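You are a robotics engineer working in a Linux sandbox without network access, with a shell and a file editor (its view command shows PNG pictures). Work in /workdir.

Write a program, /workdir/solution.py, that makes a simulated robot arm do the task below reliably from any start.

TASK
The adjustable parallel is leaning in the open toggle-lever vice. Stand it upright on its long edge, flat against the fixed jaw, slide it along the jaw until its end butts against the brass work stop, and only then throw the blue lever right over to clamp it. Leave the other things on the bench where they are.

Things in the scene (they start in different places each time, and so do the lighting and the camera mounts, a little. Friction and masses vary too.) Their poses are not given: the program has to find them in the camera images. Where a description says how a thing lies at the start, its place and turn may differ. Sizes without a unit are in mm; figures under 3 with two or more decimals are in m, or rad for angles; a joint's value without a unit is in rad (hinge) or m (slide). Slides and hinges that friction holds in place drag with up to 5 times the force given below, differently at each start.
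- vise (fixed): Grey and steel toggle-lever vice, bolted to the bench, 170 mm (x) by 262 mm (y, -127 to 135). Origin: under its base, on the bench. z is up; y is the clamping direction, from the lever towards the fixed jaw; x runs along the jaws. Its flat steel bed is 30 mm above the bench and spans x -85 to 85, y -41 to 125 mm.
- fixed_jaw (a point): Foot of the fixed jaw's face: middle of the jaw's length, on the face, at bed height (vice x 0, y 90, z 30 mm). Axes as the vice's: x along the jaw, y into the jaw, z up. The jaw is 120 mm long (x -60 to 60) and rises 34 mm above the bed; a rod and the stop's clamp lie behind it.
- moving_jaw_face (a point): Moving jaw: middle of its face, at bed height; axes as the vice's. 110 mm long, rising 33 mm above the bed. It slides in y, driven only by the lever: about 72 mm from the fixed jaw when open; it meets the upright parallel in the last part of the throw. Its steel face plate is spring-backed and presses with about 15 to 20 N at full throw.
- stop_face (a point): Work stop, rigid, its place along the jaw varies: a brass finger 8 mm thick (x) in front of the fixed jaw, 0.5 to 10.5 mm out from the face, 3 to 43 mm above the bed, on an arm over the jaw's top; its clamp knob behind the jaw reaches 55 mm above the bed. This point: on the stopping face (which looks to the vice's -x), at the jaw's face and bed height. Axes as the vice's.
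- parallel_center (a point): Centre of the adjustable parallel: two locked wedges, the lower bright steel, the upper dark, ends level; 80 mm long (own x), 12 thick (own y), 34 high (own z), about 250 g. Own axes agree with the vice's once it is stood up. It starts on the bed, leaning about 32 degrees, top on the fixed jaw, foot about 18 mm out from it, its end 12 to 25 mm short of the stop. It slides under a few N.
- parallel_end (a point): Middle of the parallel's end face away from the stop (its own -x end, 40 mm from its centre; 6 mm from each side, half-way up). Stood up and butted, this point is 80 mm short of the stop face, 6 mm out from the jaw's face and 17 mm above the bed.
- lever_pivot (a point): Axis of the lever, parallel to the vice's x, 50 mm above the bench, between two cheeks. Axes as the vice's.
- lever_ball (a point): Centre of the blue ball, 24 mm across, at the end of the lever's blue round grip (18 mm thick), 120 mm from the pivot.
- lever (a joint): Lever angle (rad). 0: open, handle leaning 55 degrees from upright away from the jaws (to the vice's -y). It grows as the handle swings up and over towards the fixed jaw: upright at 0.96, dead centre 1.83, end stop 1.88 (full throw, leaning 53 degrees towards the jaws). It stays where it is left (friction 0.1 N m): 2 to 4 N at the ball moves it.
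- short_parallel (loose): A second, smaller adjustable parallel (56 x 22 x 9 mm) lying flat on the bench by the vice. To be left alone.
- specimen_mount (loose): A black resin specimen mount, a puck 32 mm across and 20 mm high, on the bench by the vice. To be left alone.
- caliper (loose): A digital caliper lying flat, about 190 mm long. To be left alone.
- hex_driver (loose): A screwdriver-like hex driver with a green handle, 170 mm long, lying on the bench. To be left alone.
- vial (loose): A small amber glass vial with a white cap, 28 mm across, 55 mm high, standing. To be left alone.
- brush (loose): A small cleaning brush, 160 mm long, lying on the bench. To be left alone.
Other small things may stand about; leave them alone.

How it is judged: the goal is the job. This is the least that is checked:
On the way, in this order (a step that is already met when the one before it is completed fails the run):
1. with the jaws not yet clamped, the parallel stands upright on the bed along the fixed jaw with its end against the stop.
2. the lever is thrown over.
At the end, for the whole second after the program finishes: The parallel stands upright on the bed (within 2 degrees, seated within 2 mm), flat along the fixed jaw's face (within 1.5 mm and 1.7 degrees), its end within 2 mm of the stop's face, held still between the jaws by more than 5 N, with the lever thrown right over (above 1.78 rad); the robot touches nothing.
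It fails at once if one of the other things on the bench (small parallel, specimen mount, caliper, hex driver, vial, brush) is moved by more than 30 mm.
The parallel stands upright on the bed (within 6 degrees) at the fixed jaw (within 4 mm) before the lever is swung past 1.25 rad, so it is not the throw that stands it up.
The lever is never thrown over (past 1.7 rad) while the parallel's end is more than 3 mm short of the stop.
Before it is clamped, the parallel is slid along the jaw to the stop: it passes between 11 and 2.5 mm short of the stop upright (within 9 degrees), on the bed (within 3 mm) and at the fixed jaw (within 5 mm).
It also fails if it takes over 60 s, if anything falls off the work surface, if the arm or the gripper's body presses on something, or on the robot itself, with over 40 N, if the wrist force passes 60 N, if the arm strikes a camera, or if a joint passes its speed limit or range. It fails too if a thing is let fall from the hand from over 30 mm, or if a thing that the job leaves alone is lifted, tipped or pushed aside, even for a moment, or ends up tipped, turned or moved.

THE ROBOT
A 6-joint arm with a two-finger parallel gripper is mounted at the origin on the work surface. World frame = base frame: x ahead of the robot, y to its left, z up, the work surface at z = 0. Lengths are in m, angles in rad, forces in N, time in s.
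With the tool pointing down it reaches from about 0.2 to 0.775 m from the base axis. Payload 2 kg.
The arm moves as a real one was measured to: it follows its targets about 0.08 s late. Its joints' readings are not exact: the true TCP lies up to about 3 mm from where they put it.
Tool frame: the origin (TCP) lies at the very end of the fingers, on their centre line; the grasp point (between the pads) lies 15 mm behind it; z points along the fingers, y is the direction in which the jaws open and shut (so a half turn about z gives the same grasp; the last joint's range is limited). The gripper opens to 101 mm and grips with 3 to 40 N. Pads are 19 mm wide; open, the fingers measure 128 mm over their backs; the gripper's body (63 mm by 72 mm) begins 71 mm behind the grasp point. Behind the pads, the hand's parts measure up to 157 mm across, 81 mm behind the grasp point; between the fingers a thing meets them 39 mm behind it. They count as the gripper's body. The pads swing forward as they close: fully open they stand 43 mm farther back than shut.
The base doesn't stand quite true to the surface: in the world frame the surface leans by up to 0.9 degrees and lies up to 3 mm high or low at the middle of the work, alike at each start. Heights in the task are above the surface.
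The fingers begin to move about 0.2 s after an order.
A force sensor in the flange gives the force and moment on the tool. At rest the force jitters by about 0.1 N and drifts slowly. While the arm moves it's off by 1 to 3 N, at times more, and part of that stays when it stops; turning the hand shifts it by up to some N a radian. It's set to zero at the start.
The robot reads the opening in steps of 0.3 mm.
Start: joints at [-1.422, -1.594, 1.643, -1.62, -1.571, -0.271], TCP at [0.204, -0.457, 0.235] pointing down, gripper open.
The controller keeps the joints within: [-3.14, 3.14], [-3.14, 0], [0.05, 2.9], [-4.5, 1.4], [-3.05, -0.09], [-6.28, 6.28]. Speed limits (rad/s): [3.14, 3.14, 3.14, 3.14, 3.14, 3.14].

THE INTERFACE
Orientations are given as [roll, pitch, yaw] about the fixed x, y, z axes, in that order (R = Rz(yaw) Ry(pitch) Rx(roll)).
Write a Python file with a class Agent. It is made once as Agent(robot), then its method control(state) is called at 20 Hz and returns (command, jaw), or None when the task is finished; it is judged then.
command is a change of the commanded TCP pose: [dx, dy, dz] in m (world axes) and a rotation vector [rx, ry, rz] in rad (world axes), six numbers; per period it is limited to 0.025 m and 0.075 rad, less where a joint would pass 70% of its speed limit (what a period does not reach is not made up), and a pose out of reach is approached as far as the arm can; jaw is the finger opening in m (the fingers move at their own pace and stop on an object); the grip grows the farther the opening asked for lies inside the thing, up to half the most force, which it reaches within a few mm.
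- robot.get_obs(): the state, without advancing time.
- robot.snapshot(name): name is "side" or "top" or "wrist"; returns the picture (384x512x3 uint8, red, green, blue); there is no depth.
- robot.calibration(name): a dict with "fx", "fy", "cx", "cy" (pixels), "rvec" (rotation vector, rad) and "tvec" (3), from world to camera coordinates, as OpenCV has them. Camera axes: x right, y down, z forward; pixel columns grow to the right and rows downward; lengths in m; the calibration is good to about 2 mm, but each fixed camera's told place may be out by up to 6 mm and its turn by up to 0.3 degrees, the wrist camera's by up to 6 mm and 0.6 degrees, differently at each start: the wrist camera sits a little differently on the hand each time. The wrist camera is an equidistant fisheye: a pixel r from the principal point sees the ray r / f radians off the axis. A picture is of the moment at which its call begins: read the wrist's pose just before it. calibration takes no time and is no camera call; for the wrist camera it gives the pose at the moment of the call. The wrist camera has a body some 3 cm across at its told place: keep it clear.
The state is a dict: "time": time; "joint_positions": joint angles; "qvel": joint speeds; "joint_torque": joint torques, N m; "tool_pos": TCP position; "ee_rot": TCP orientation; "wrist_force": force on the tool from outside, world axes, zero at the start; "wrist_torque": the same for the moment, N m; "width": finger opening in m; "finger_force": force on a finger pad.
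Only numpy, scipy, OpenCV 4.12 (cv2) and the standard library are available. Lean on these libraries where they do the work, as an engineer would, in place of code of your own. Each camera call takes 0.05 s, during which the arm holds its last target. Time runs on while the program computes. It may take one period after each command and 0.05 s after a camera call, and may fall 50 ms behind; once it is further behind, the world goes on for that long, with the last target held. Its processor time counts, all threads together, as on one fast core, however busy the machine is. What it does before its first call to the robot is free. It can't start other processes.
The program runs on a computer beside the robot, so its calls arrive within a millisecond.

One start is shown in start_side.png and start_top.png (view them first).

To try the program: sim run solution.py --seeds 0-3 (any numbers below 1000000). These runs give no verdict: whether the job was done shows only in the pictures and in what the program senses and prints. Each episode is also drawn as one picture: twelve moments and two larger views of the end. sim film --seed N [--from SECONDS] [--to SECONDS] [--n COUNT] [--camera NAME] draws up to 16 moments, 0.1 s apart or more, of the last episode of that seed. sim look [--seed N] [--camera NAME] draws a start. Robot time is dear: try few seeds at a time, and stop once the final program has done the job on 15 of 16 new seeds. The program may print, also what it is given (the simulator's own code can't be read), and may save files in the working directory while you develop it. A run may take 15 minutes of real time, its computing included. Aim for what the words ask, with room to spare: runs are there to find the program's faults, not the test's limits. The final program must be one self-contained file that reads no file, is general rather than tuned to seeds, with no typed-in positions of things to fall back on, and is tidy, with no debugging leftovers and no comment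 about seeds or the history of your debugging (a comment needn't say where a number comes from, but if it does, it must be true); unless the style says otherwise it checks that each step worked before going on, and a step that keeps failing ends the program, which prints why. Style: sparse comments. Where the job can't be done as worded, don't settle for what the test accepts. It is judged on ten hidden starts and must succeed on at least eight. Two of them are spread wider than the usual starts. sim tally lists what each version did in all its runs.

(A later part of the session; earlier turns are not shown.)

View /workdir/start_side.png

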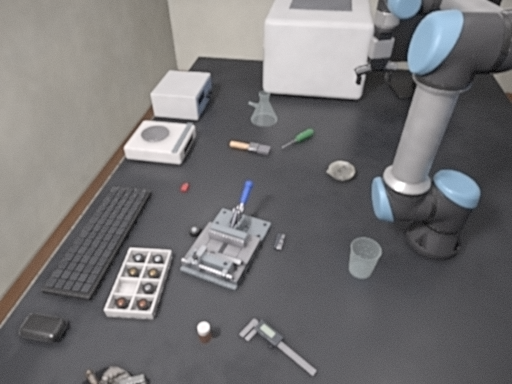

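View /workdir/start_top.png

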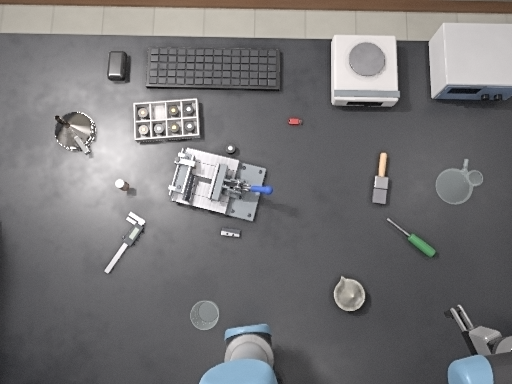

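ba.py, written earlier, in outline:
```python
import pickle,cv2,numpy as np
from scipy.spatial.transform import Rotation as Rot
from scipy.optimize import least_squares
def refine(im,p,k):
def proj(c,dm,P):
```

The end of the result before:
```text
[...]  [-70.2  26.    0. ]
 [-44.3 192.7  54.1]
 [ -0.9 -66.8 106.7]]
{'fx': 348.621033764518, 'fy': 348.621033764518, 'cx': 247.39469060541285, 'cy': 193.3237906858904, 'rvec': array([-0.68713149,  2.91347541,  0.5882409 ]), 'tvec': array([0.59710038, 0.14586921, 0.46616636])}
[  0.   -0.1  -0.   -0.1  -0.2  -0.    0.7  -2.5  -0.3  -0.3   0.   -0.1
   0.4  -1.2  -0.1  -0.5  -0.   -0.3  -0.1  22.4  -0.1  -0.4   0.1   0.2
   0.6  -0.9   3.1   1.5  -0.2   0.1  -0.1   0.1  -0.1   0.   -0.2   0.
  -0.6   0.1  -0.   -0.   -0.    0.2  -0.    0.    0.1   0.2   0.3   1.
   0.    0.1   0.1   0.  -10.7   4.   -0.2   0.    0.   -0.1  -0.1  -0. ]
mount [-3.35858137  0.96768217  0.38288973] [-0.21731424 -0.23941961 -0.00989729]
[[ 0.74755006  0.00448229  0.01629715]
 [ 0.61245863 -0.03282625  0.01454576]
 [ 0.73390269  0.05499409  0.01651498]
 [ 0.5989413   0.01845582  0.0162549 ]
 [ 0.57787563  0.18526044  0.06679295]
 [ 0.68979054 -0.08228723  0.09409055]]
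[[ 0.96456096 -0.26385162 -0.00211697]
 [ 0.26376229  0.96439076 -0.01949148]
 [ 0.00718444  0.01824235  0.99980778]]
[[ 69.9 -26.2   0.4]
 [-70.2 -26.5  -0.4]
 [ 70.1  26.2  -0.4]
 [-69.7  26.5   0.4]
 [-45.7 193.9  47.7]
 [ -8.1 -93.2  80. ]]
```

```bash
cd /workdir; cat > ortho.py <<'E'
import pickle,cv2,numpy as np,sys
from ba import proj
s=0;dm,R,C=pickle.load(open(f'ba{s}.pkl','rb')); O=C-R@np.array([0,-.087,.012])
D=[d for d in pickle.load(open(f'd/e{s}.pkl','rb')) if d[0]=='wrist']
def ortho(d,z):
    x,y=np.meshgrid(np.arange(-100,100,1/3),np.arange(150,-140,-1/3))
    P=np.stack([x,y,x*0+z],-1).reshape(-1,3)/1e3@R.T+O
    u=proj(d[2],dm,P).reshape(*x.shape,2).astype(np.float32)
    im=cv2.remap(d[3][...,::-1],u,None,cv2.INTER_CUBIC)
    for X in range(-100,100,10):
        for Y in range(-130,150,10): cv2.circle(im,((X+100)*3,(150-Y)*3),1+(X%50==0 and Y%50==0),(0,0,255),-1)
    return im
cv2.imwrite('z.png',np.vstack([np.hstack([ortho(D[v],z) for v in (0,4,5)]) for z in (30,64)]))
E
python3 ortho.py
```

View /workdir/z.png

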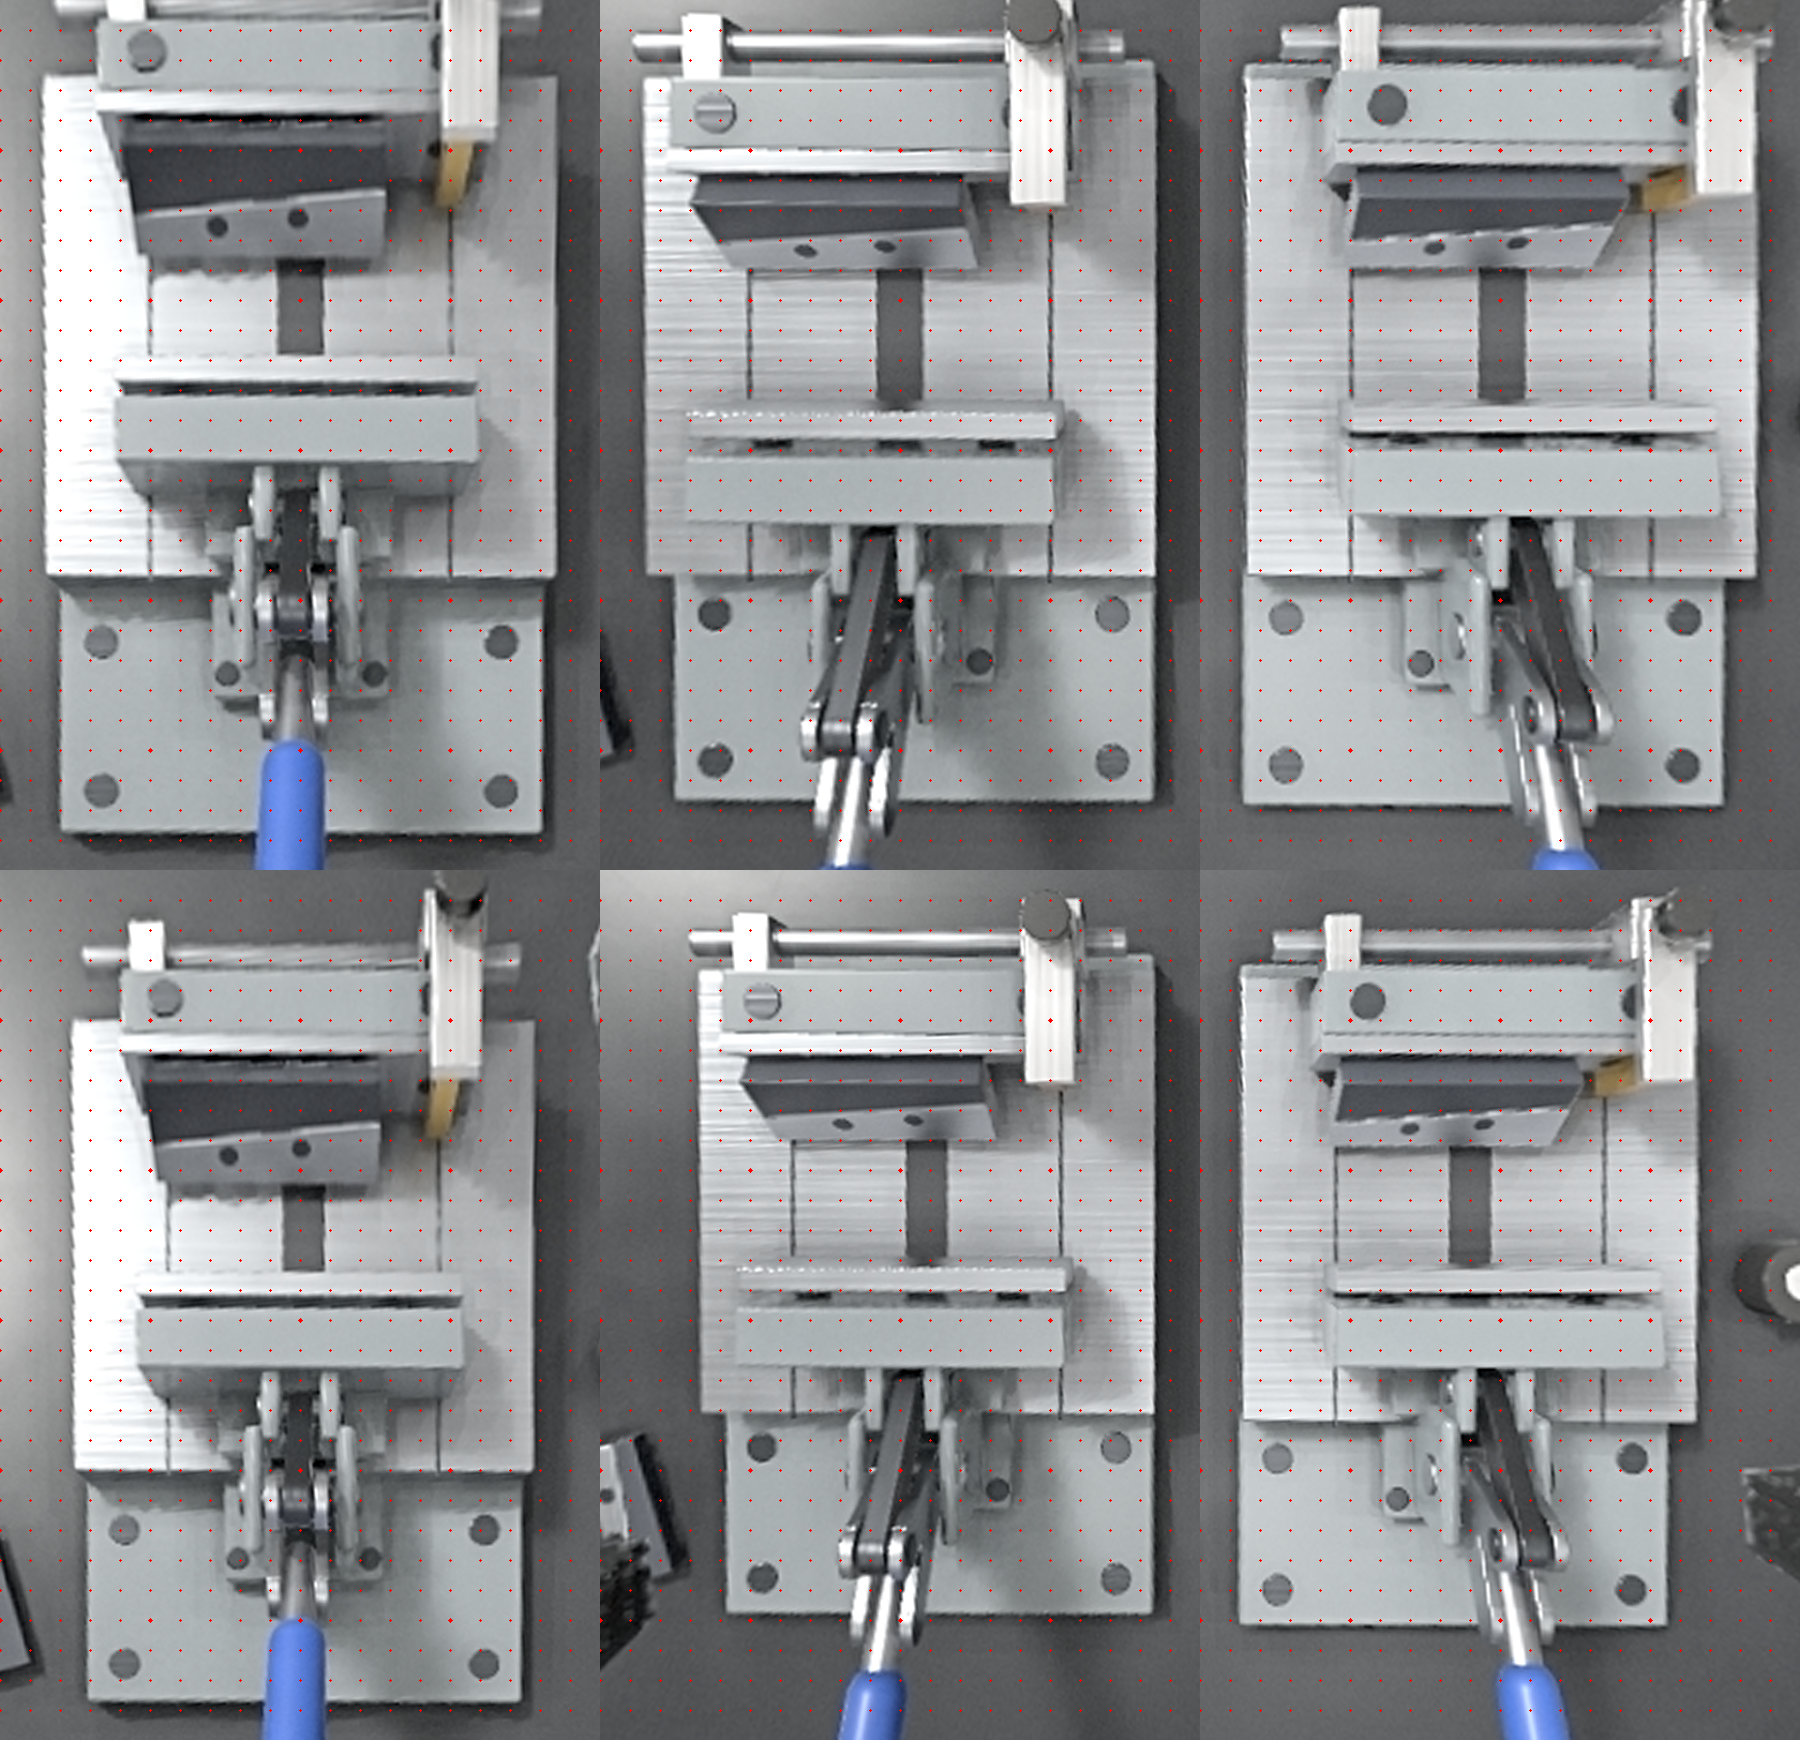

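```bash
cd /workdir; cat > vis.py <<'E'
"""Stand the parallel up in the vice, butt it against the stop and clamp it. Lengths are in mm."""
import cv2
import numpy as np
from scipy.ndimage import gaussian_filter1d
from scipy.optimize import least_squares
from scipy.spatial.transform import Rotation as Rot

X, Y, Z = np.eye(3)

# Vice frame.
BASE_Z, BED_Z, JAW_Y = 12.0, 30.0, 90.0
PIVOT = np.array([0.0, -55.0, 50.0])
LEVER_LENGTH, BALL_RADIUS, LEVER_UPRIGHT, LEVER_END = 120.0, 12.0, 0.96, 1.88
STOP_FRONT_Y, STOP_THICKNESS = 79.5, 8.0
LENGTH, THICKNESS, HEIGHT = 80.0, 12.0, 34.0


class Failure(Exception):
    pass


class Pose:
    def __init__(self, rot, pos):
        self.rot, self.pos = rot, np.asarray(pos, float)

    def __call__(self, points):
        return points @ self.rot.as_matrix().T + self.pos

    def __mul__(self, other):
        return Pose(self.rot * other.rot, self(other.pos))

    def inv(self):
        return Pose(self.rot.inv(), -self.rot.inv().apply(self.pos))

    @staticmethod
    def of(vector):
        return Pose(Rot.from_rotvec(vector[3:]), vector[:3])


def turn(axis, angle):
    return Rot.from_rotvec(axis * angle)


class View:
    """A picture with the calibration of its moment."""

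    def __init__(self, calibration, image, fisheye):
        c = calibration
        self.told = Pose(Rot.from_rotvec(np.ravel(c["rvec"])), 1e3 * np.ravel(c["tvec"]))
        self.from_world = self.told
        self.focal, self.centre = np.array([c["fx"], c["fy"]]), np.array([c["cx"], c["cy"]])
        self.fisheye, self.image = fisheye, image
        self.grey = image.mean(axis=2, dtype=np.float32)

    def remount(self, error):
        self.from_world = error * self.told

    def eye(self, frame):
        return (self.from_world * frame).inv().pos

    def project(self, frame, points):
        q = (self.from_world * frame)(points)
        if self.fisheye:
            r = np.hypot(q[..., :1], q[..., 1:2]) + 1e-9
            return q[..., :2] * (np.arctan2(r, q[..., 2:]) / r) * self.focal + self.centre
        return q[..., :2] / q[..., 2:] * self.focal + self.centre

    def sample(self, layer, frame, points):
        """Values of an image layer at a 2-D array of points; NaN outside the picture."""
        pixels = self.project(frame, points).astype(np.float32)
        return cv2.remap(layer, pixels, None, cv2.INTER_LINEAR, borderValue=np.nan)

    def blueness(self):
        r, g, b = self.image.astype(np.float32).transpose(2, 0, 1)
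        return np.clip((b - g) / (b + 30) * 4, 0, 1) * (b > r)

    def brassiness(self):
        r, g, b = self.image.astype(np.float32).transpose(2, 0, 1)
        return (r - b) / (r + 30)


# Marks are rows of (point, normal); across an edge the normal points to the darker side.
def segment(a, b, normal, step=6.0):
    points = np.linspace(a, b, int(np.linalg.norm(np.subtract(b, a)) / step) + 1)
    return np.c_[points, np.tile(normal, (len(points), 1))]


def dark_disc(centre, radius, u=X, v=Y):
    angles = np.arange(12)[:, None] * np.pi / 6
    outward = np.cos(angles) * u + np.sin(angles) * v
    return np.c_[centre + radius * outward, -outward]


def mirrored(*marks):
    half = np.vstack(marks)
    return np.vstack([half, half * [-1, 1, 1, -1, 1, 1]])


RIM = mirrored(segment((85, -38, BED_Z), (85, 120, BED_Z), X),
               segment((80, -124, BASE_Z), (80, -55, BASE_Z), X),
               segment((25, -127, BASE_Z), (77, -127, BASE_Z), -Y),
               segment((70, 125, BED_Z), (82, 125, BED_Z), Y))
SPOTS = np.vstack([mirrored(dark_disc((70, -112, BASE_Z), 5.5), dark_disc((70, -60, BASE_Z), 5.5),
                            segment((8, 36, BED_Z), (8, 54, BED_Z), -X, 4)),
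                   dark_disc((-45, 107, 64), 6.0)])
GROOVES = mirrored(segment((50, -39, BED_Z), (50, -27, BED_Z), X, 4),
                   segment((50, 36, BED_Z), (50, 56, BED_Z), X, 4))


def contrast(view, frame, points, normals, reach):
    """Mean capped step in brightness across the marks, for each row of candidate marks."""
    grey = cv2.GaussianBlur(view.grey, (0, 0), 0.7)
    step = view.sample(grey, frame, points - reach * normals) - view.sample(grey, frame, points + reach * normals)
    return np.clip(np.nan_to_num(step) / 40, -1, 1).mean(axis=1)


def search_vice(view, guess, about, yaws, shifts, marks, reach):
    """Best pose, and its score, among turns of the guess about a point and shifts on the bench."""
    offsets = np.array([(x, y, 0) for x in shifts for y in shifts])
    best = (-np.inf, guess)
    for yaw in yaws:
        frame = guess * Pose(turn(Z, yaw), about - turn(Z, yaw).apply(about))
        scores = contrast(view, frame, marks[:, :3] + offsets[:, None], marks[:, 3:], reach)
        if scores.max() > best[0]:
            best = (scores.max(), frame * Pose(Rot.identity(), offsets[scores.argmax()]))
    return best


def ball_at(angle):
    lean = np.asarray(angle)[..., None] - LEVER_UPRIGHT
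    return PIVOT + LEVER_LENGTH * (np.sin(lean) * Y + np.cos(lean) * Z)


def spot_vice(view):
    """Rough pose from the overhead picture: the vice's outline around a blue handle."""
    handle = PIVOT + 0.85 * (ball_at(0.0) - PIVOT)
    _, _, stats, centres = cv2.connectedComponentsWithStats((view.blueness() > 0.8).astype(np.uint8))
    camera = view.told.inv()
    found = []
    for k in 1 + np.argsort(-stats[1:, cv2.CC_STAT_AREA])[:4]:
        if stats[k, cv2.CC_STAT_AREA] < 25:
            break
        ray = camera.rot.apply(np.r_[(centres[k] - view.centre) / view.focal, 1])
        guess = Pose(Rot.identity(), camera.pos + ray * (handle[2] - camera.pos[2]) / ray[2] - handle)
        found.append(search_vice(view, guess, handle, np.radians(np.arange(-180, 180, 2.5)),
                                 np.arange(-16, 17, 4), RIM, 5.0))
    return max(found, key=lambda f: f[0], default=(0.0, None))


def track(view, frame, marks, reach, groove=False):
    """Marks found in the picture within reach of their places: points, pixels and pixel normals."""
    steps = np.arange(-reach - 2, reach + 2.01, 0.2)
    points, normals = marks[:, :3], marks[:, 3:]
    profiles = view.sample(view.grey, frame, points[:, None] + steps[:, None] * normals[:, None])
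    response = (gaussian_filter1d(profiles, 3, order=2) * 25 if groove
                else gaussian_filter1d(profiles, 3, order=1) * -5)[:, 10:-10]
    response = np.nan_to_num(response)
    peak = response.argmax(axis=1)
    good = (response.max(axis=1) > 7) & (peak > 0) & (peak < response.shape[1] - 1)
    seen = points + steps[10 + peak, None] * normals
    pixels = view.project(frame, seen)
    along = view.project(frame, seen + np.cross(Z, normals)) - pixels
    across = along[:, ::-1] * [1, -1] / np.linalg.norm(along, axis=1, keepdims=True)
    return points[good], pixels[good], across[good]


def fit_vice(views, guess):
    """Fit the vice's pose and the wrist camera's mounting error; also the share of marks that agree."""
    spread = np.r_[[50] * 3, 0.02, 0.02, 1, [4] * 3, [0.007] * 3]
    x = np.zeros(12)

    def place(x):
        mount = Pose.of(x[6:] * spread[6:])
        for view in views:
            view.remount(mount)
        return guess * Pose.of(x[:6] * spread[:6])

    def residuals(x):
        frame = place(x)
        return np.concatenate([((view.project(frame, points) - pixels) * across).sum(axis=1)
                               for view, (points, pixels, across) in zip(views, matches)] + [x])

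    for reach in (5.0, 3.0, 1.5):
        frame, matches = place(x), []
        for view in views:
            start = frame
            if reach == 5.0:
                start = search_vice(view, frame, np.zeros(3), np.radians([-1, 0, 1]), np.arange(-15, 16, 2),
                                    np.vstack([RIM, SPOTS]), 2.5)[1]
            # Where the camera sees the side below a rim, that edge is ambiguous.
            rim = RIM[((view.eye(frame) - RIM[:, :3]) * RIM[:, 3:]).sum(axis=1) < 0]
            parts = track(view, start, np.vstack([rim, SPOTS]), reach), track(view, start, GROOVES, reach, True)
            matches.append([np.concatenate(part) for part in zip(*parts)])
        fit = least_squares(residuals, x, loss="soft_l1", f_scale=0.5, max_nfev=25)
        x = fit.x
    return place(x), Pose.of(x[6:] * spread[6:]), (np.abs(fit.fun[:-12]) < 1).sum() / len(views)


def find_lever(views, vice):
    """Lever angle at which the ball's outline best fits the blue in the pictures, and its score."""
    angles = np.arange(-0.1, 2.0, 0.005)
    centres = ball_at(angles)
    ring = np.arange(24)[:, None] * np.pi / 12
    scores = []
    for view in views:
        ray = centres - view.eye(vice)
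        ray /= np.linalg.norm(ray, axis=1, keepdims=True)
        u = np.cross(ray, X)
        u /= np.linalg.norm(u, axis=1, keepdims=True)
        outward = np.cos(ring) * u[:, None] + np.sin(ring) * np.cross(ray, u)[:, None]
        blue = view.blueness()
        inside, outside = (view.sample(blue, vice, centres[:, None] + outward * (BALL_RADIUS + d)) for d in (-1.2, 1.2))
        scores.append(np.nan_to_num(inside - outside).mean(axis=1))
    score = np.mean(scores, axis=0)
    return angles[score.argmax()], score.max()
E
cat > t1.py <<'E'
from vis import *
import pickle,time,vis
for s in (0,1):
    D=pickle.load(open(f'd/e{s}.pkl','rb'))
    t=time.time(); sc,g=spot_vice(View(D[1][2],D[1][3],False)); print('top',sc,g.pos,g.rot.as_rotvec(degrees=True),time.time()-t)
    W=[View(d[2],d[3],True) for d in D if d[0]=='wrist']
    t=time.time(); sc,g=search_vice(W[0],g,np.zeros(3),np.radians(np.arange(-6,6.1,1)),np.arange(-30,31,3),np.vstack([RIM,SPOTS]),3.); print('w',sc,g.pos,g.rot.as_rotvec(degrees=True),time.time()-t)
    for idx in ([0,1,2,3,4,5],[0,4,5],[1,4],[0,5],[4,5],[0,1]):
        V=[W[i] for i in idx]
        for v in V: v.remount(Pose.of(np.zeros(6)))
        t=time.time(); f,m,n=fit_vice(V,g)
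        print(idx,f.pos.round(1),f.rot.as_rotvec(degrees=True).round(2),m.pos.round(1),m.rot.as_rotvec(degrees=True).round(2),n,round(time.time()-t,2),find_lever(V,f))
    V=[W[i] for i in (0,4,5)];f,m,n=fit_vice(W[:6],g)
    for dy in (-2,-1,0,1,2):
        vis.PIVOT[1]=-55+dy; print(dy,find_lever(V,f))
    vis.PIVOT[1]=-55
    I=[]
    for v in V:
        im=cv2.resize(v.image[...,::-1],None,fx=3,fy=3,interpolation=cv2.INTER_CUBIC)
        for p in v.project(f,np.vstack([RIM,SPOTS,GROOVES])[:,:3]): cv2.circle(im,tuple(np.round(p*3+1).astype(int)),2,(0,0,255),-1)
        I.append(im[:900])
    cv2.imwrite('z.png',np.vstack(I[:2]))
E
OMP_NUM_THREADS=1 python3 t1.py
```

View /workdir/z.png

```text
top 0.9002201 [596.07647104 -57.90487763   0.        ] [  0.    0.  -17.5] 0.42336535453796387
w 0.87826335 [593.20001184 -57.05283159   0.        ] [  0.    0.  -16.5] 0.40253567695617676
[0, 1, 2, 3, 4, 5] [590.9 -59.    2.7] [  0.39  -0.59 -16.68] [2.4 2.2 0.6] [-0.09 -0.41 -0.19] 136.83333333333334 0.59 (np.float64(0.035000000000000114), np.float32(0.14290573))
[0, 4, 5] [590.9 -59.    2.6] [  0.42  -0.64 -16.67] [2.7 2.1 0.6] [-0.1  -0.45 -0.18] 148.33333333333334 0.25 (np.float64(0.03000000000000011), np.float32(0.29095086))
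[1, 4] [590.8 -58.9   2.6] [  0.62  -0.62 -16.64] [1.6 2.8 0.7] [ 0.04 -0.29 -0.1 ] 139.5 0.18 (np.float64(0.05000000000000013), np.float32(0.19202192))
[0, 5] [591.1 -59.1   2.6] [  0.04  -0.56 -16.67] [0.8 1.  0.4] [-0.28 -0.14 -0.08] 146.0 0.2 (np.float64(0.03000000000000011), np.float32(0.20799887))
[4, 5] [591.  -59.    2.4] [  0.4   -0.63 -16.59] [3.  1.8 0.6] [-0.16 -0.5  -0.13] 139.0 0.32 (np.float64(0.035000000000000114), np.float32(0.25516826))
[0, 1] [589.8 -56.6   3.2] [  0.29  -0.62 -16.49] [ 0.  0. -0.] [-0.09 -0.3   0.04] 148.5 0.31 (np.float64(0.005000000000000088), np.float32(0.15973438))
-2 (np.float64(0.04500000000000012), np.float32(0.27253956))
-1 (np.float64(0.035000000000000114), np.float32(0.29547617))
0 (np.float64(0.035000000000000114), np.float32(0.28581145))
1 (np.float64(0.015000000000000097), np.float32(0.26930094))
2 (np.float64(0.005000000000000088), np.float32(0.2468586))
top 0.8758801 [643.44413853 103.83482329   0.        ] [ 0.  0. 15.] 0.4370880126953125
w 0.8116462 [654.57623     97.66420423   0.        ] [ 0.  0. 16.] 0.29224538803100586
[0, 1, 2, 3, 4, 5] [650.1  94.1   3.4] [ 0.22 -0.66 15.39] [-4.   1.4  0.5] [-0.13 -0.13 -0.12] 132.16666666666666 0.56 (np.float64(0.07500000000000015), np.float32(0.0785035))
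[0, 4, 5] [650.2  94.1   3.1] [ 0.25 -0.67 15.4 ] [-3.3  1.1  0.4] [-0.2  -0.23 -0.12] 146.33333333333334 0.22 (np.float64(0.07500000000000015), np.float32(0.16266842))
[1, 4] [650.3  94.1   3.2] [ 0.16 -0.53 15.52] [-2.6  2.4  0.6] [ 0.02 -0.37 -0.04] 133.5 0.15 (np.float64(0.09000000000000016), np.float32(0.14934556))
[0, 5] [650.1  94.2   3.6] [ 0.19 -0.65 15.51] [-4.3  1.4  0.5] [-0.14 -0.09 -0.  ] 144.0 0.15 (np.float64(0.04500000000000012), np.float32(0.07829278))
[4, 5] [650.3  94.1   3. ] [ 0.23 -0.71 15.44] [-3.   1.4  0.5] [-0.14 -0.29 -0.04] 138.5 0.16 (np.float64(0.08000000000000015), np.float32(0.16006118))
[0, 1] [653.7  96.9   3.7] [ 0.09 -0.63 15.53] [ 0.  0. -0.] [-0.24 -0.07 -0.01] 140.5 0.26 (np.float64(0.4400000000000005), np.float32(0.09616649))
-2 (np.float64(0.08000000000000015), np.float32(0.13773476))
-1 (np.float64(0.06500000000000014), np.float32(0.15402338))
0 (np.float64(0.07500000000000015), np.float32(0.157007))
1 (np.float64(0.08500000000000016), np.float32(0.14809342))
2 (np.float64(0.06500000000000014), np.float32(0.14571108))
```

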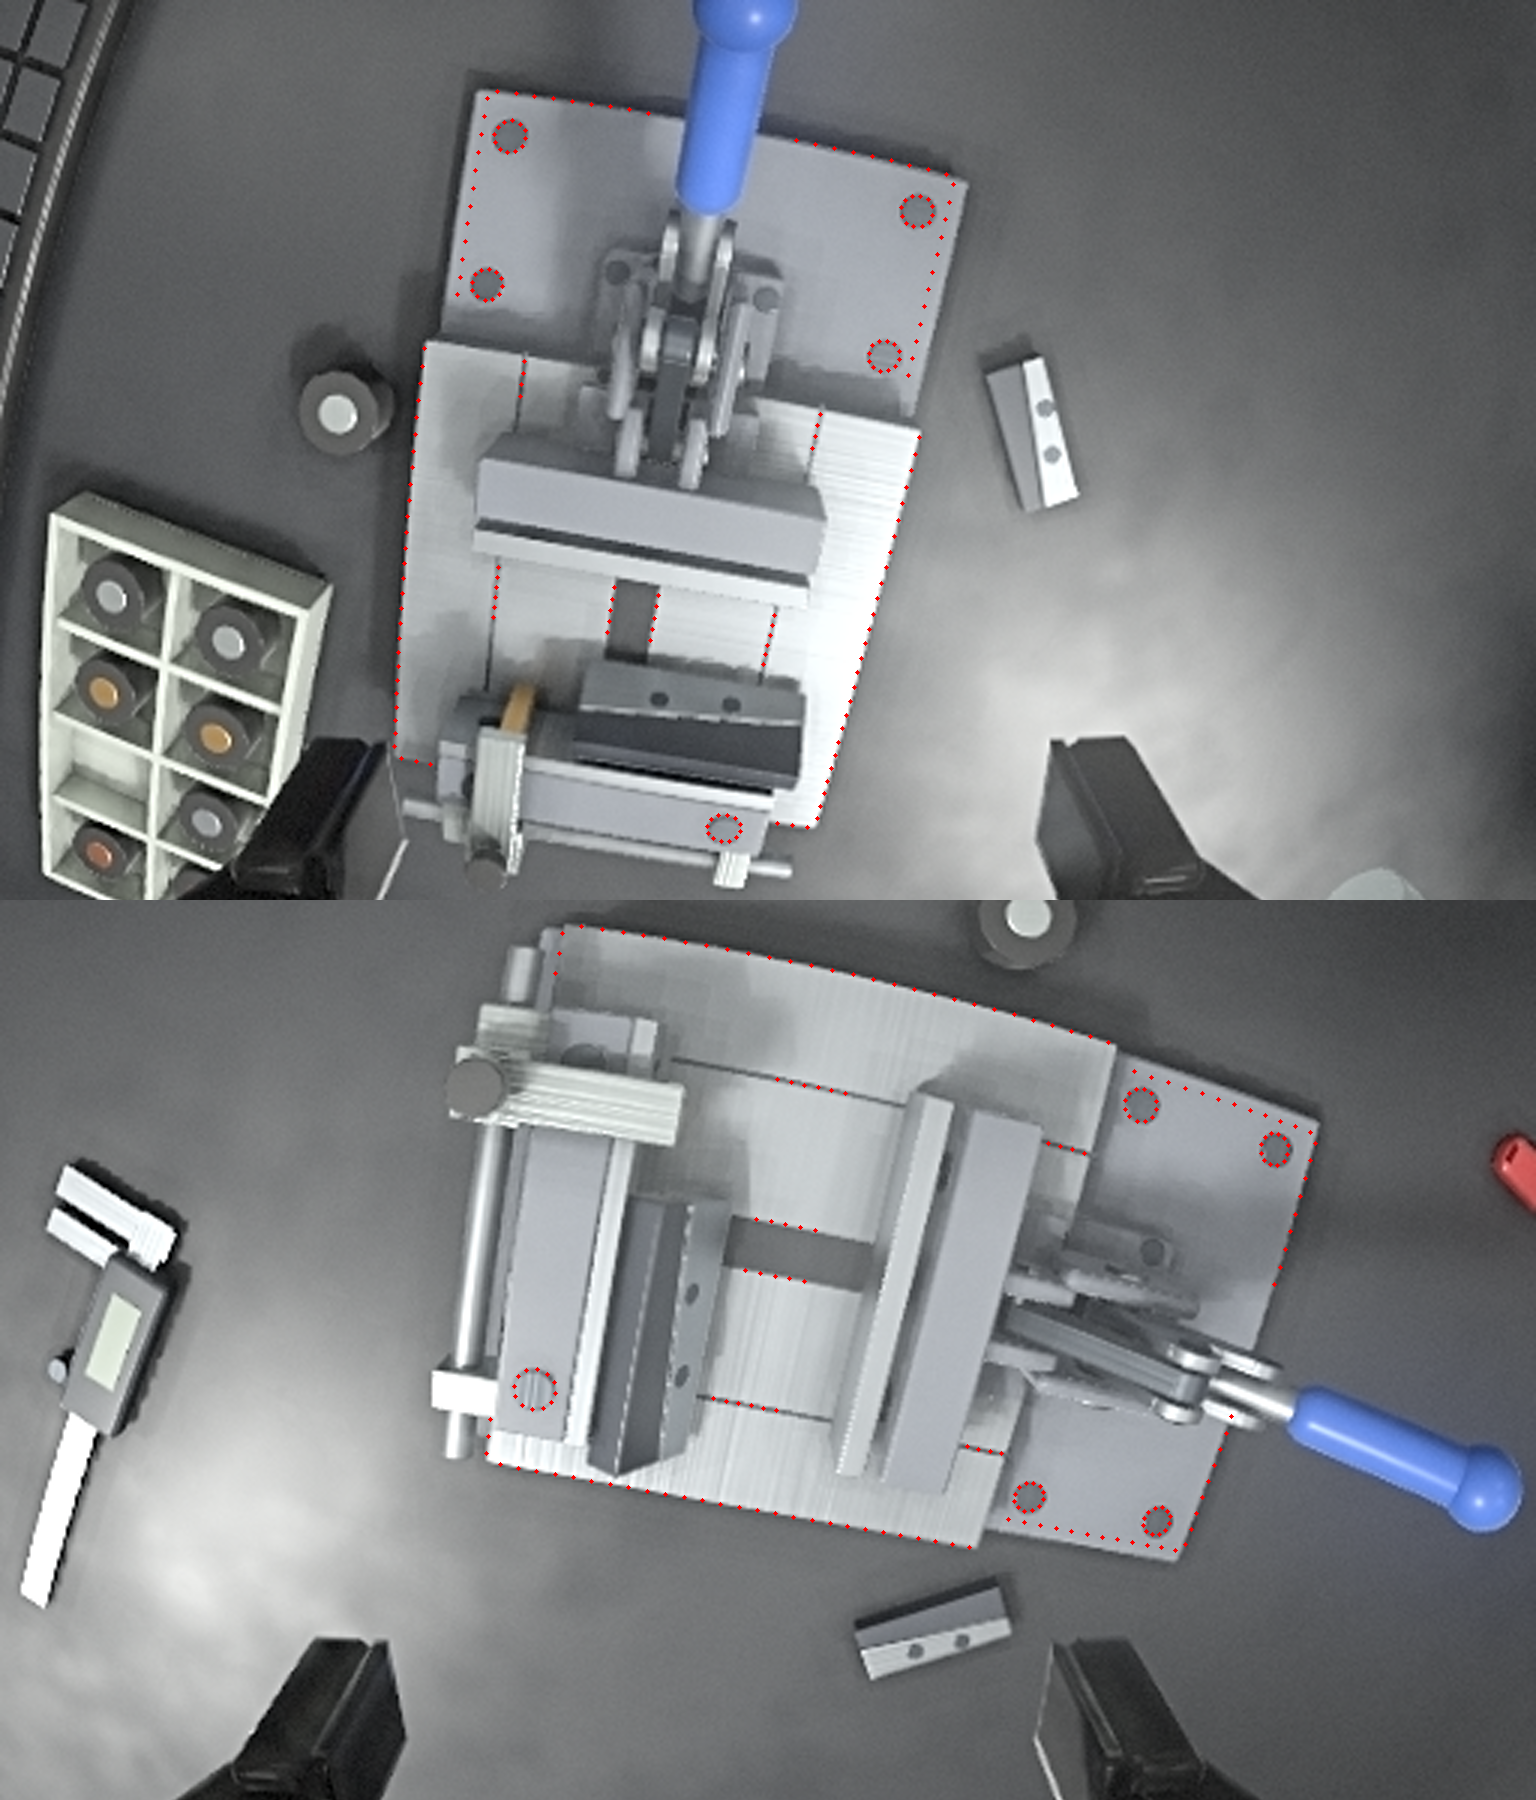

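```bash
cd /workdir; sed -i 's/segment((80, -124, BASE_Z), (80, -55, BASE_Z), X)/segment((85, -124, BASE_Z), (85, -55, BASE_Z), X)/; s/(77, -127, BASE_Z)/(82, -127, BASE_Z)/' vis.py
cat > t2.py <<'E'
from vis import *
import pickle,time,vis
for s in (0,1):
    D=pickle.load(open(f'd/e{s}.pkl','rb'))
    sc,g=spot_vice(View(D[1][2],D[1][3],False))
    W=[View(d[2],d[3],True) for d in D if d[0]=='wrist']
    sc,g=search_vice(W[0],g,np.zeros(3),np.radians(np.arange(-6,6.1,1)),np.arange(-30,31,3),np.vstack([RIM,SPOTS]),3.)
    f,m,n=fit_vice(W[:6],g);print(f.pos.round(1),f.rot.as_rotvec(degrees=True).round(2),m.pos.round(1),m.rot.as_rotvec(degrees=True).round(2),n)
    def free(marks,name,groove=False,V=W[:6],rim=False):
        M=[track(v,f,marks[((v.eye(f)-marks[:,:3])*marks[:,3:]).sum(1)<0] if rim else marks,2.,groove) if (not rim or (((v.eye(f)-marks[:,:3])*marks[:,3:]).sum(1)<0).any()) else None for v in V]
        r=least_squares(lambda d:np.r_[np.concatenate([((v.project(f,m[0]+d)-m[1])*m[2]).sum(1) for v,m in zip(V,M) if m]),d*.1],np.zeros(3),loss='soft_l1',f_scale=.5)
        print(name,r.x.round(2),len(r.fun),np.median(abs(r.fun)).round(2))
    for c in [(70,-112,12),(-70,-112,12),(70,-60,12),(-70,-60,12)]: free(dark_disc(c,5.5),c)
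    free(dark_disc((-45,107,64),6),'jaw'); free(GROOVES,'gr',True)
    free(segment((85,-38,30),(85,120,30),X),'bed+');free(segment((-85,-38,30),(-85,120,30),-X),'bed-')
    free(segment((85,-124,12),(85,-55,12),X),'base+');free(segment((-85,-124,12),(-85,-55,12),-X),'base-')
    free(mirrored(segment((25,-127,12),(82,-127,12),-Y)),'base y');free(mirrored(segment((70,125,30),(82,125,30),Y)),'bed y',rim=True);free(mirrored(segment((55,-41,30),(82,-41,30),-Y)),'bed -y')
    obs=[]
    for v in (W[0],W[4]):
        h=v.image[...,2].astype(float)-v.image[...,0]
        mm=cv2.resize(h,None,fx=4,fy=4,interpolation=cv2.INTER_CUBIC)>55
        d=cv2.distanceTransform(mm.astype(np.uint8),cv2.DIST_L2,0); j,i=np.unravel_index(d.argmax(),d.shape)
        obs.append((v,np.array([i+.5,j+.5])/4-.5)); print(obs[-1][1],d.max()/4, v.project(f,ball_at(0.)),12/np.linalg.norm(v.eye(f)-ball_at(0.))*v.focal[0])
    r=least_squares(lambda p:np.concatenate([v.project(f,p)-u for v,u in obs]),ball_at(0.)); print(r.x,r.fun,ball_at(0.))
    cv2.imwrite('z.png',cv2.resize(np.hstack([W[4].blueness()*255,W[0].blueness()*255]),None,fx=1.5,fy=1.5))
E
OMP_NUM_THREADS=1 python3 t2.py
```

View /workdir/z.png

```text
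[590.9 -59.1   2.4] [  0.66  -0.65 -16.7 ] [2.3 2.  0.6] [-0.13 -0.39 -0.16] 154.16666666666666
(70, -112, 12) [ 0.12 -0.22  1.16] 37 0.39
(-70, -112, 12) [0.06 0.27 1.54] 57 0.55
(70, -60, 12) [ 0.1  -0.15  1.82] 75 0.5
(-70, -60, 12) [ 0.01 -0.22  1.32] 75 0.38
jaw [-0.07  0.27  0.42] 75 0.3
gr [0.03 0.18 0.59] 123 0.13
bed+ [ 0.01  0.41 -0.14] 165 0.13
bed- [-0.04  0.66 -0.3 ] 164 0.19
base+ [-0.28 -0.07 -0.16] 62 0.11
base- [-0.18 -0.08 -1.11] 69 0.1
base y [ 0.02  0.16 -0.25] 58 0.09
bed y [-0.   -0.58  0.15] 27 0.18
bed -y [ 0.01  0.34 -0.11] 63 0.16
[260.125  15.625] 16.25 [258.99266006  13.63222794] 16.36527544394713
[486.875 198.875] 13.038404 [487.52895406 197.49263308] 13.154459096399385
[  -0.84160344 -151.75888552  120.13807564] [-0.03849651 -0.02063291 -0.03247363  0.04245455] [   0.         -153.3029882   118.82239833]
[650.1  94.1   3.2] [ 0.41 -0.6  15.33] [-4.   1.4  0.5] [-0.14 -0.12 -0.14] 147.33333333333334
(70, -112, 12) [ 0.12 -0.18  1.09] 36 0.51
(-70, -112, 12) [0.13 0.2  1.88] 44 0.66
(70, -60, 12) [ 0.16 -0.2   1.77] 75 0.42
(-70, -60, 12) [ 0.01 -0.23  1.24] 73 0.54
jaw [0.14 0.22 0.54] 70 0.45
gr [-0.03  0.2   0.59] 123 0.12
bed+ [ 0.02  0.18 -0.14] 165 0.1
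bed- [-0.11  0.49 -0.51] 165 0.12
base+ [-0.37 -0.03 -0.19] 53 0.07
base- [-0.47 -0.25 -1.91] 67 0.15
base y [-0.02  0.34  0.15] 58 0.12
bed y [ 0.   -0.42  0.17] 30 0.2
bed -y [-0.01  0.4   0.14] 63 0.24
[248.125  -0.375] 17.25 [ 2.47314119e+02 -1.14136920e-01] 16.404583764623712
[493.125 195.875] 13.70447 [493.79267299 194.57947061] 13.172882983419198
[  -0.82108229 -153.50808167  118.6944478 ] [ 0.40251921  0.23484195  0.37818823 -0.43235826] [   0.         -153.3029882   118.82239833]
[ WARN:0@2.621] global loadsave.cpp:1063 imwrite_ Unsupported depth image for selected encoder is fallbacked to CV_8U.
```

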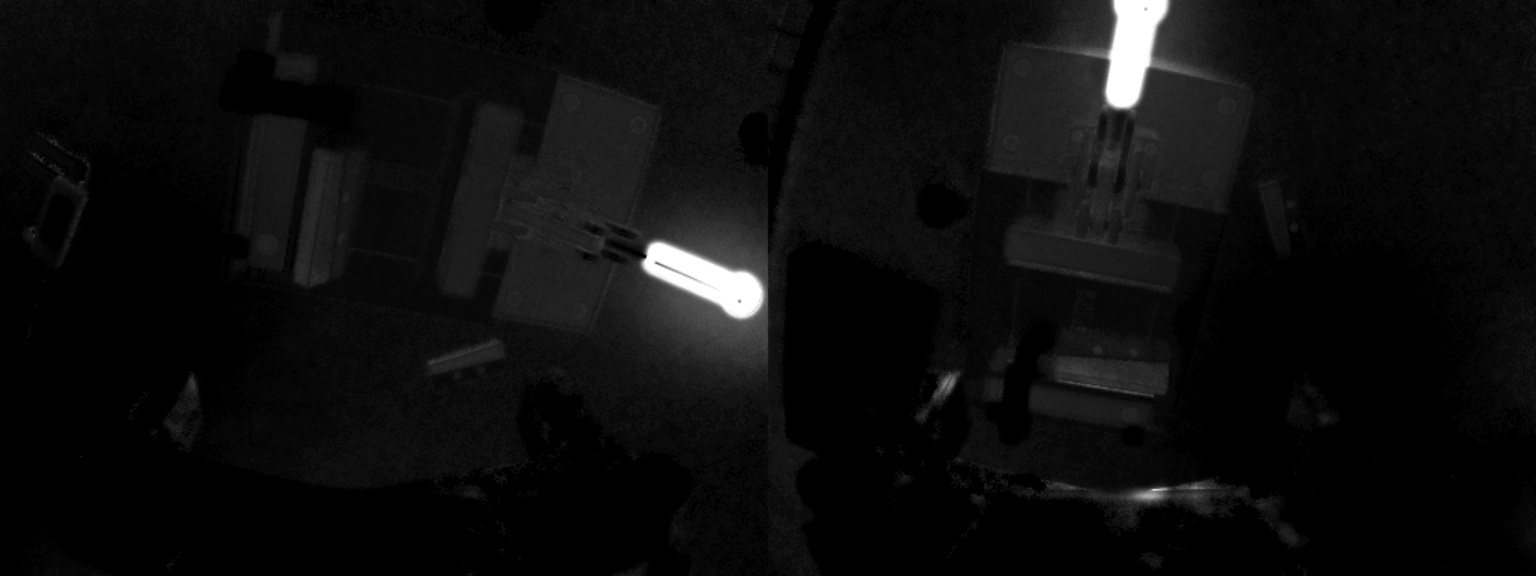

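```bash
cd /workdir; python3 - <<'E'
s=open('vis.py').read()
s=s.replace("""        r, g, b = self.image.astype(np.float32).transpose(2, 0, 1)
        return np.clip((b - g) / (b + 30) * 4, 0, 1) * (b > r)
""","""        r, g, b = self.image.astype(np.float32).transpose(2, 0, 1)
        return (b - np.maximum(r, g)) / 100
""").replace("view.blueness() > 0.8","view.blueness() > 0.42")
s=s.replace("dark_disc((70, -112, BASE_Z), 5.5), dark_disc((70, -60, BASE_Z), 5.5)","dark_disc((70, -112, 13.2), 6.0), dark_disc((70, -60, 13.2), 6.0)").replace("(-45, 107, 64), 6.0","(-45, 107, 64.3), 6.3")
open('vis.py','w').write(s)
E
OMP_NUM_THREADS=1 python3 t2.py 2>&1 | head -8; OMP_NUM_THREADS=1 python3 t1.py
cat > t3.py <<'E'
from vis import *
import pickle
rows=[]
for s in (0,1):
    D=pickle.load(open(f'd/e{s}.pkl','rb'))
    sc,g=spot_vice(View(D[1][2],D[1][3],False))
    W=[View(d[2],d[3],True) for d in D if d[0]=='wrist']
    sc,g=search_vice(W[0],g,np.zeros(3),np.radians(np.arange(-6,6.1,1)),np.arange(-30,31,3),np.vstack([RIM,SPOTS]),3.)
    f,m,n=fit_vice(W[:6],g)
    a=np.radians(32); up=np.array([0,np.sin(a),np.cos(a)]); nrm=np.array([0,-np.cos(a),np.sin(a)]); o=np.array([0,90-34*np.sin(a),30])+12*nrm
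    for v in (W[1],W[3]):
        x,h=np.meshgrid(np.arange(-80,70,.2),np.arange(50,-10,-.2))
        I=[]
        for P in (o+x[...,None]*X+h[...,None]*up, np.array([0,79.5,30])+x[...,None]*X+h[...,None]*Z):
            im=cv2.remap(v.image[...,::-1],v.project(f,P).astype(np.float32),None,cv2.INTER_CUBIC)
            for i in range(0,750,50):
                for j in range(0,300,50): cv2.circle(im,(i,j),1,(0,0,255),-1)
            I.append(im)
        rows.append(np.hstack(I))
cv2.imwrite('z.png',np.vstack(rows))
E
python3 t3.py
```

View /workdir/z.png

```text
[ WARN:0@2.896] global loadsave.cpp:1063 imwrite_ Unsupported depth image for selected encoder is fallbacked to CV_8U.
[590.9 -59.    2.4] [  0.7   -0.68 -16.71] [2.3 2.1 0.6] [-0.11 -0.39 -0.18] 160.16666666666666
(70, -112, 12) [ 0.16 -0.1   1.16] 36 0.42
(-70, -112, 12) [0.1  0.33 1.71] 57 0.55
(70, -60, 12) [ 0.07 -0.11  1.97] 75 0.52
(-70, -60, 12) [ 0.03 -0.19  1.52] 75 0.4
jaw [0.01 0.33 0.41] 74 0.32
gr [0.04 0.18 0.64] 123 0.13
top 0.9703092 [596.32217047 -56.58044202   0.        ] [  0.    0.  -17.5] 0.4189753532409668
w 0.9826452 [590.56925206 -54.87634995   0.        ] [  0.    0.  -16.5] 0.4260520935058594
[0, 1, 2, 3, 4, 5] [590.9 -59.    2.4] [  0.7   -0.68 -16.71] [2.3 2.1 0.6] [-0.11 -0.39 -0.18] 160.16666666666666 0.65 (np.float64(0.015000000000000097), np.float32(0.119262554))
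[0, 4, 5] [590.9 -59.    2.4] [  0.67  -0.73 -16.76] [2.3 2.3 0.7] [-0.07 -0.39 -0.21] 174.33333333333334 0.34 (np.float64(0.015000000000000097), np.float32(0.24088718))
[1, 4] [590.8 -58.8   2.3] [  0.91  -0.79 -16.68] [0.7 2.6 0.7] [ 0.02 -0.14 -0.06] 167.5 0.26 (np.float64(0.010000000000000092), np.float32(0.1416626))
[0, 5] [591.  -59.1   2.1] [  0.52  -0.5  -16.69] [2.2 1.  0.4] [-0.3  -0.36 -0.14] 168.5 0.28 (np.float64(0.015000000000000097), np.float32(0.2067983))
[4, 5] [591.  -59.    2.4] [  0.6   -0.74 -16.64] [2.7 2.6 0.7] [-0.02 -0.47 -0.12] 164.0 0.32 (np.float64(0.010000000000000092), np.float32(0.22378173))
[0, 1] [589.9 -56.5   2.7] [  0.78  -0.61 -16.51] [ 0. -0. -0.] [-0.1  -0.28  0.04] 171.5 0.3 (np.float64(0.05000000000000013), np.float32(0.12520324))
-2 (np.float64(0.025000000000000105), np.float32(0.19920315))
-1 (np.float64(0.035000000000000114), np.float32(0.2183214))
0 (np.float64(0.015000000000000097), np.float32(0.23852511))
1 (np.float64(0.010000000000000092), np.float32(0.23616306))
2 (np.float64(0.010000000000000092), np.float32(0.23320355))
top 0.93424726 [ 6.43781710e+02  1.00211250e+02 -2.27373675e-13] [ 0.  0. 15.] 0.5023376941680908
w 0.9252647 [ 6.54027957e+02  9.67450669e+01 -2.27373675e-13] [ 0.  0. 15.] 0.35232114791870117
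[0, 1, 2, 3, 4, 5] [650.   94.1   3.2] [ 0.41 -0.63 15.34] [-4.1  1.2  0.4] [-0.16 -0.1  -0.12] 155.16666666666666 0.61 (np.float64(0.0200000000000001), np.float32(0.073565334))
[0, 4, 5] [650.1  94.1   3.1] [ 0.42 -0.63 15.36] [-3.7  1.   0.4] [-0.2  -0.16 -0.09] 174.0 0.35 (np.float64(0.0200000000000001), np.float32(0.14774387))
[1, 4] [650.2  94.2   3.1] [ 0.37 -0.64 15.46] [-3.7  1.8  0.5] [-0.07 -0.19 -0.03] 161.5 0.25 (np.float64(0.0200000000000001), np.float32(0.1427594))
[0, 5] [650.   94.1   3.1] [ 0.45 -0.47 15.46] [-3.7  0.7  0.2] [-0.27 -0.18 -0.02] 167.0 0.24 (np.float64(0.025000000000000105), np.float32(0.075925894))
[4, 5] [650.2  94.1   3. ] [ 0.41 -0.68 15.4 ] [-3.6  1.6  0.5] [-0.1  -0.2  -0.03] 165.5 0.25 (np.float64(0.0200000000000001), np.float32(0.15376893))
[0, 1] [653.5  97.3   3.4] [ 0.49 -0.48 15.46] [ 0.  0. -0.] [-0.18 -0.05 -0.02] 162.0 0.19 (np.float64(0.4400000000000005), np.float32(0.08141113))
-2 (np.float64(0.025000000000000105), np.float32(0.121434994))
-1 (np.float64(0.035000000000000114), np.float32(0.13344523))
0 (np.float64(0.0200000000000001), np.float32(0.14713067))
1 (np.float64(0.03000000000000011), np.float32(0.14781535))
2 (np.float64(0.015000000000000097), np.float32(0.14879678))
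```

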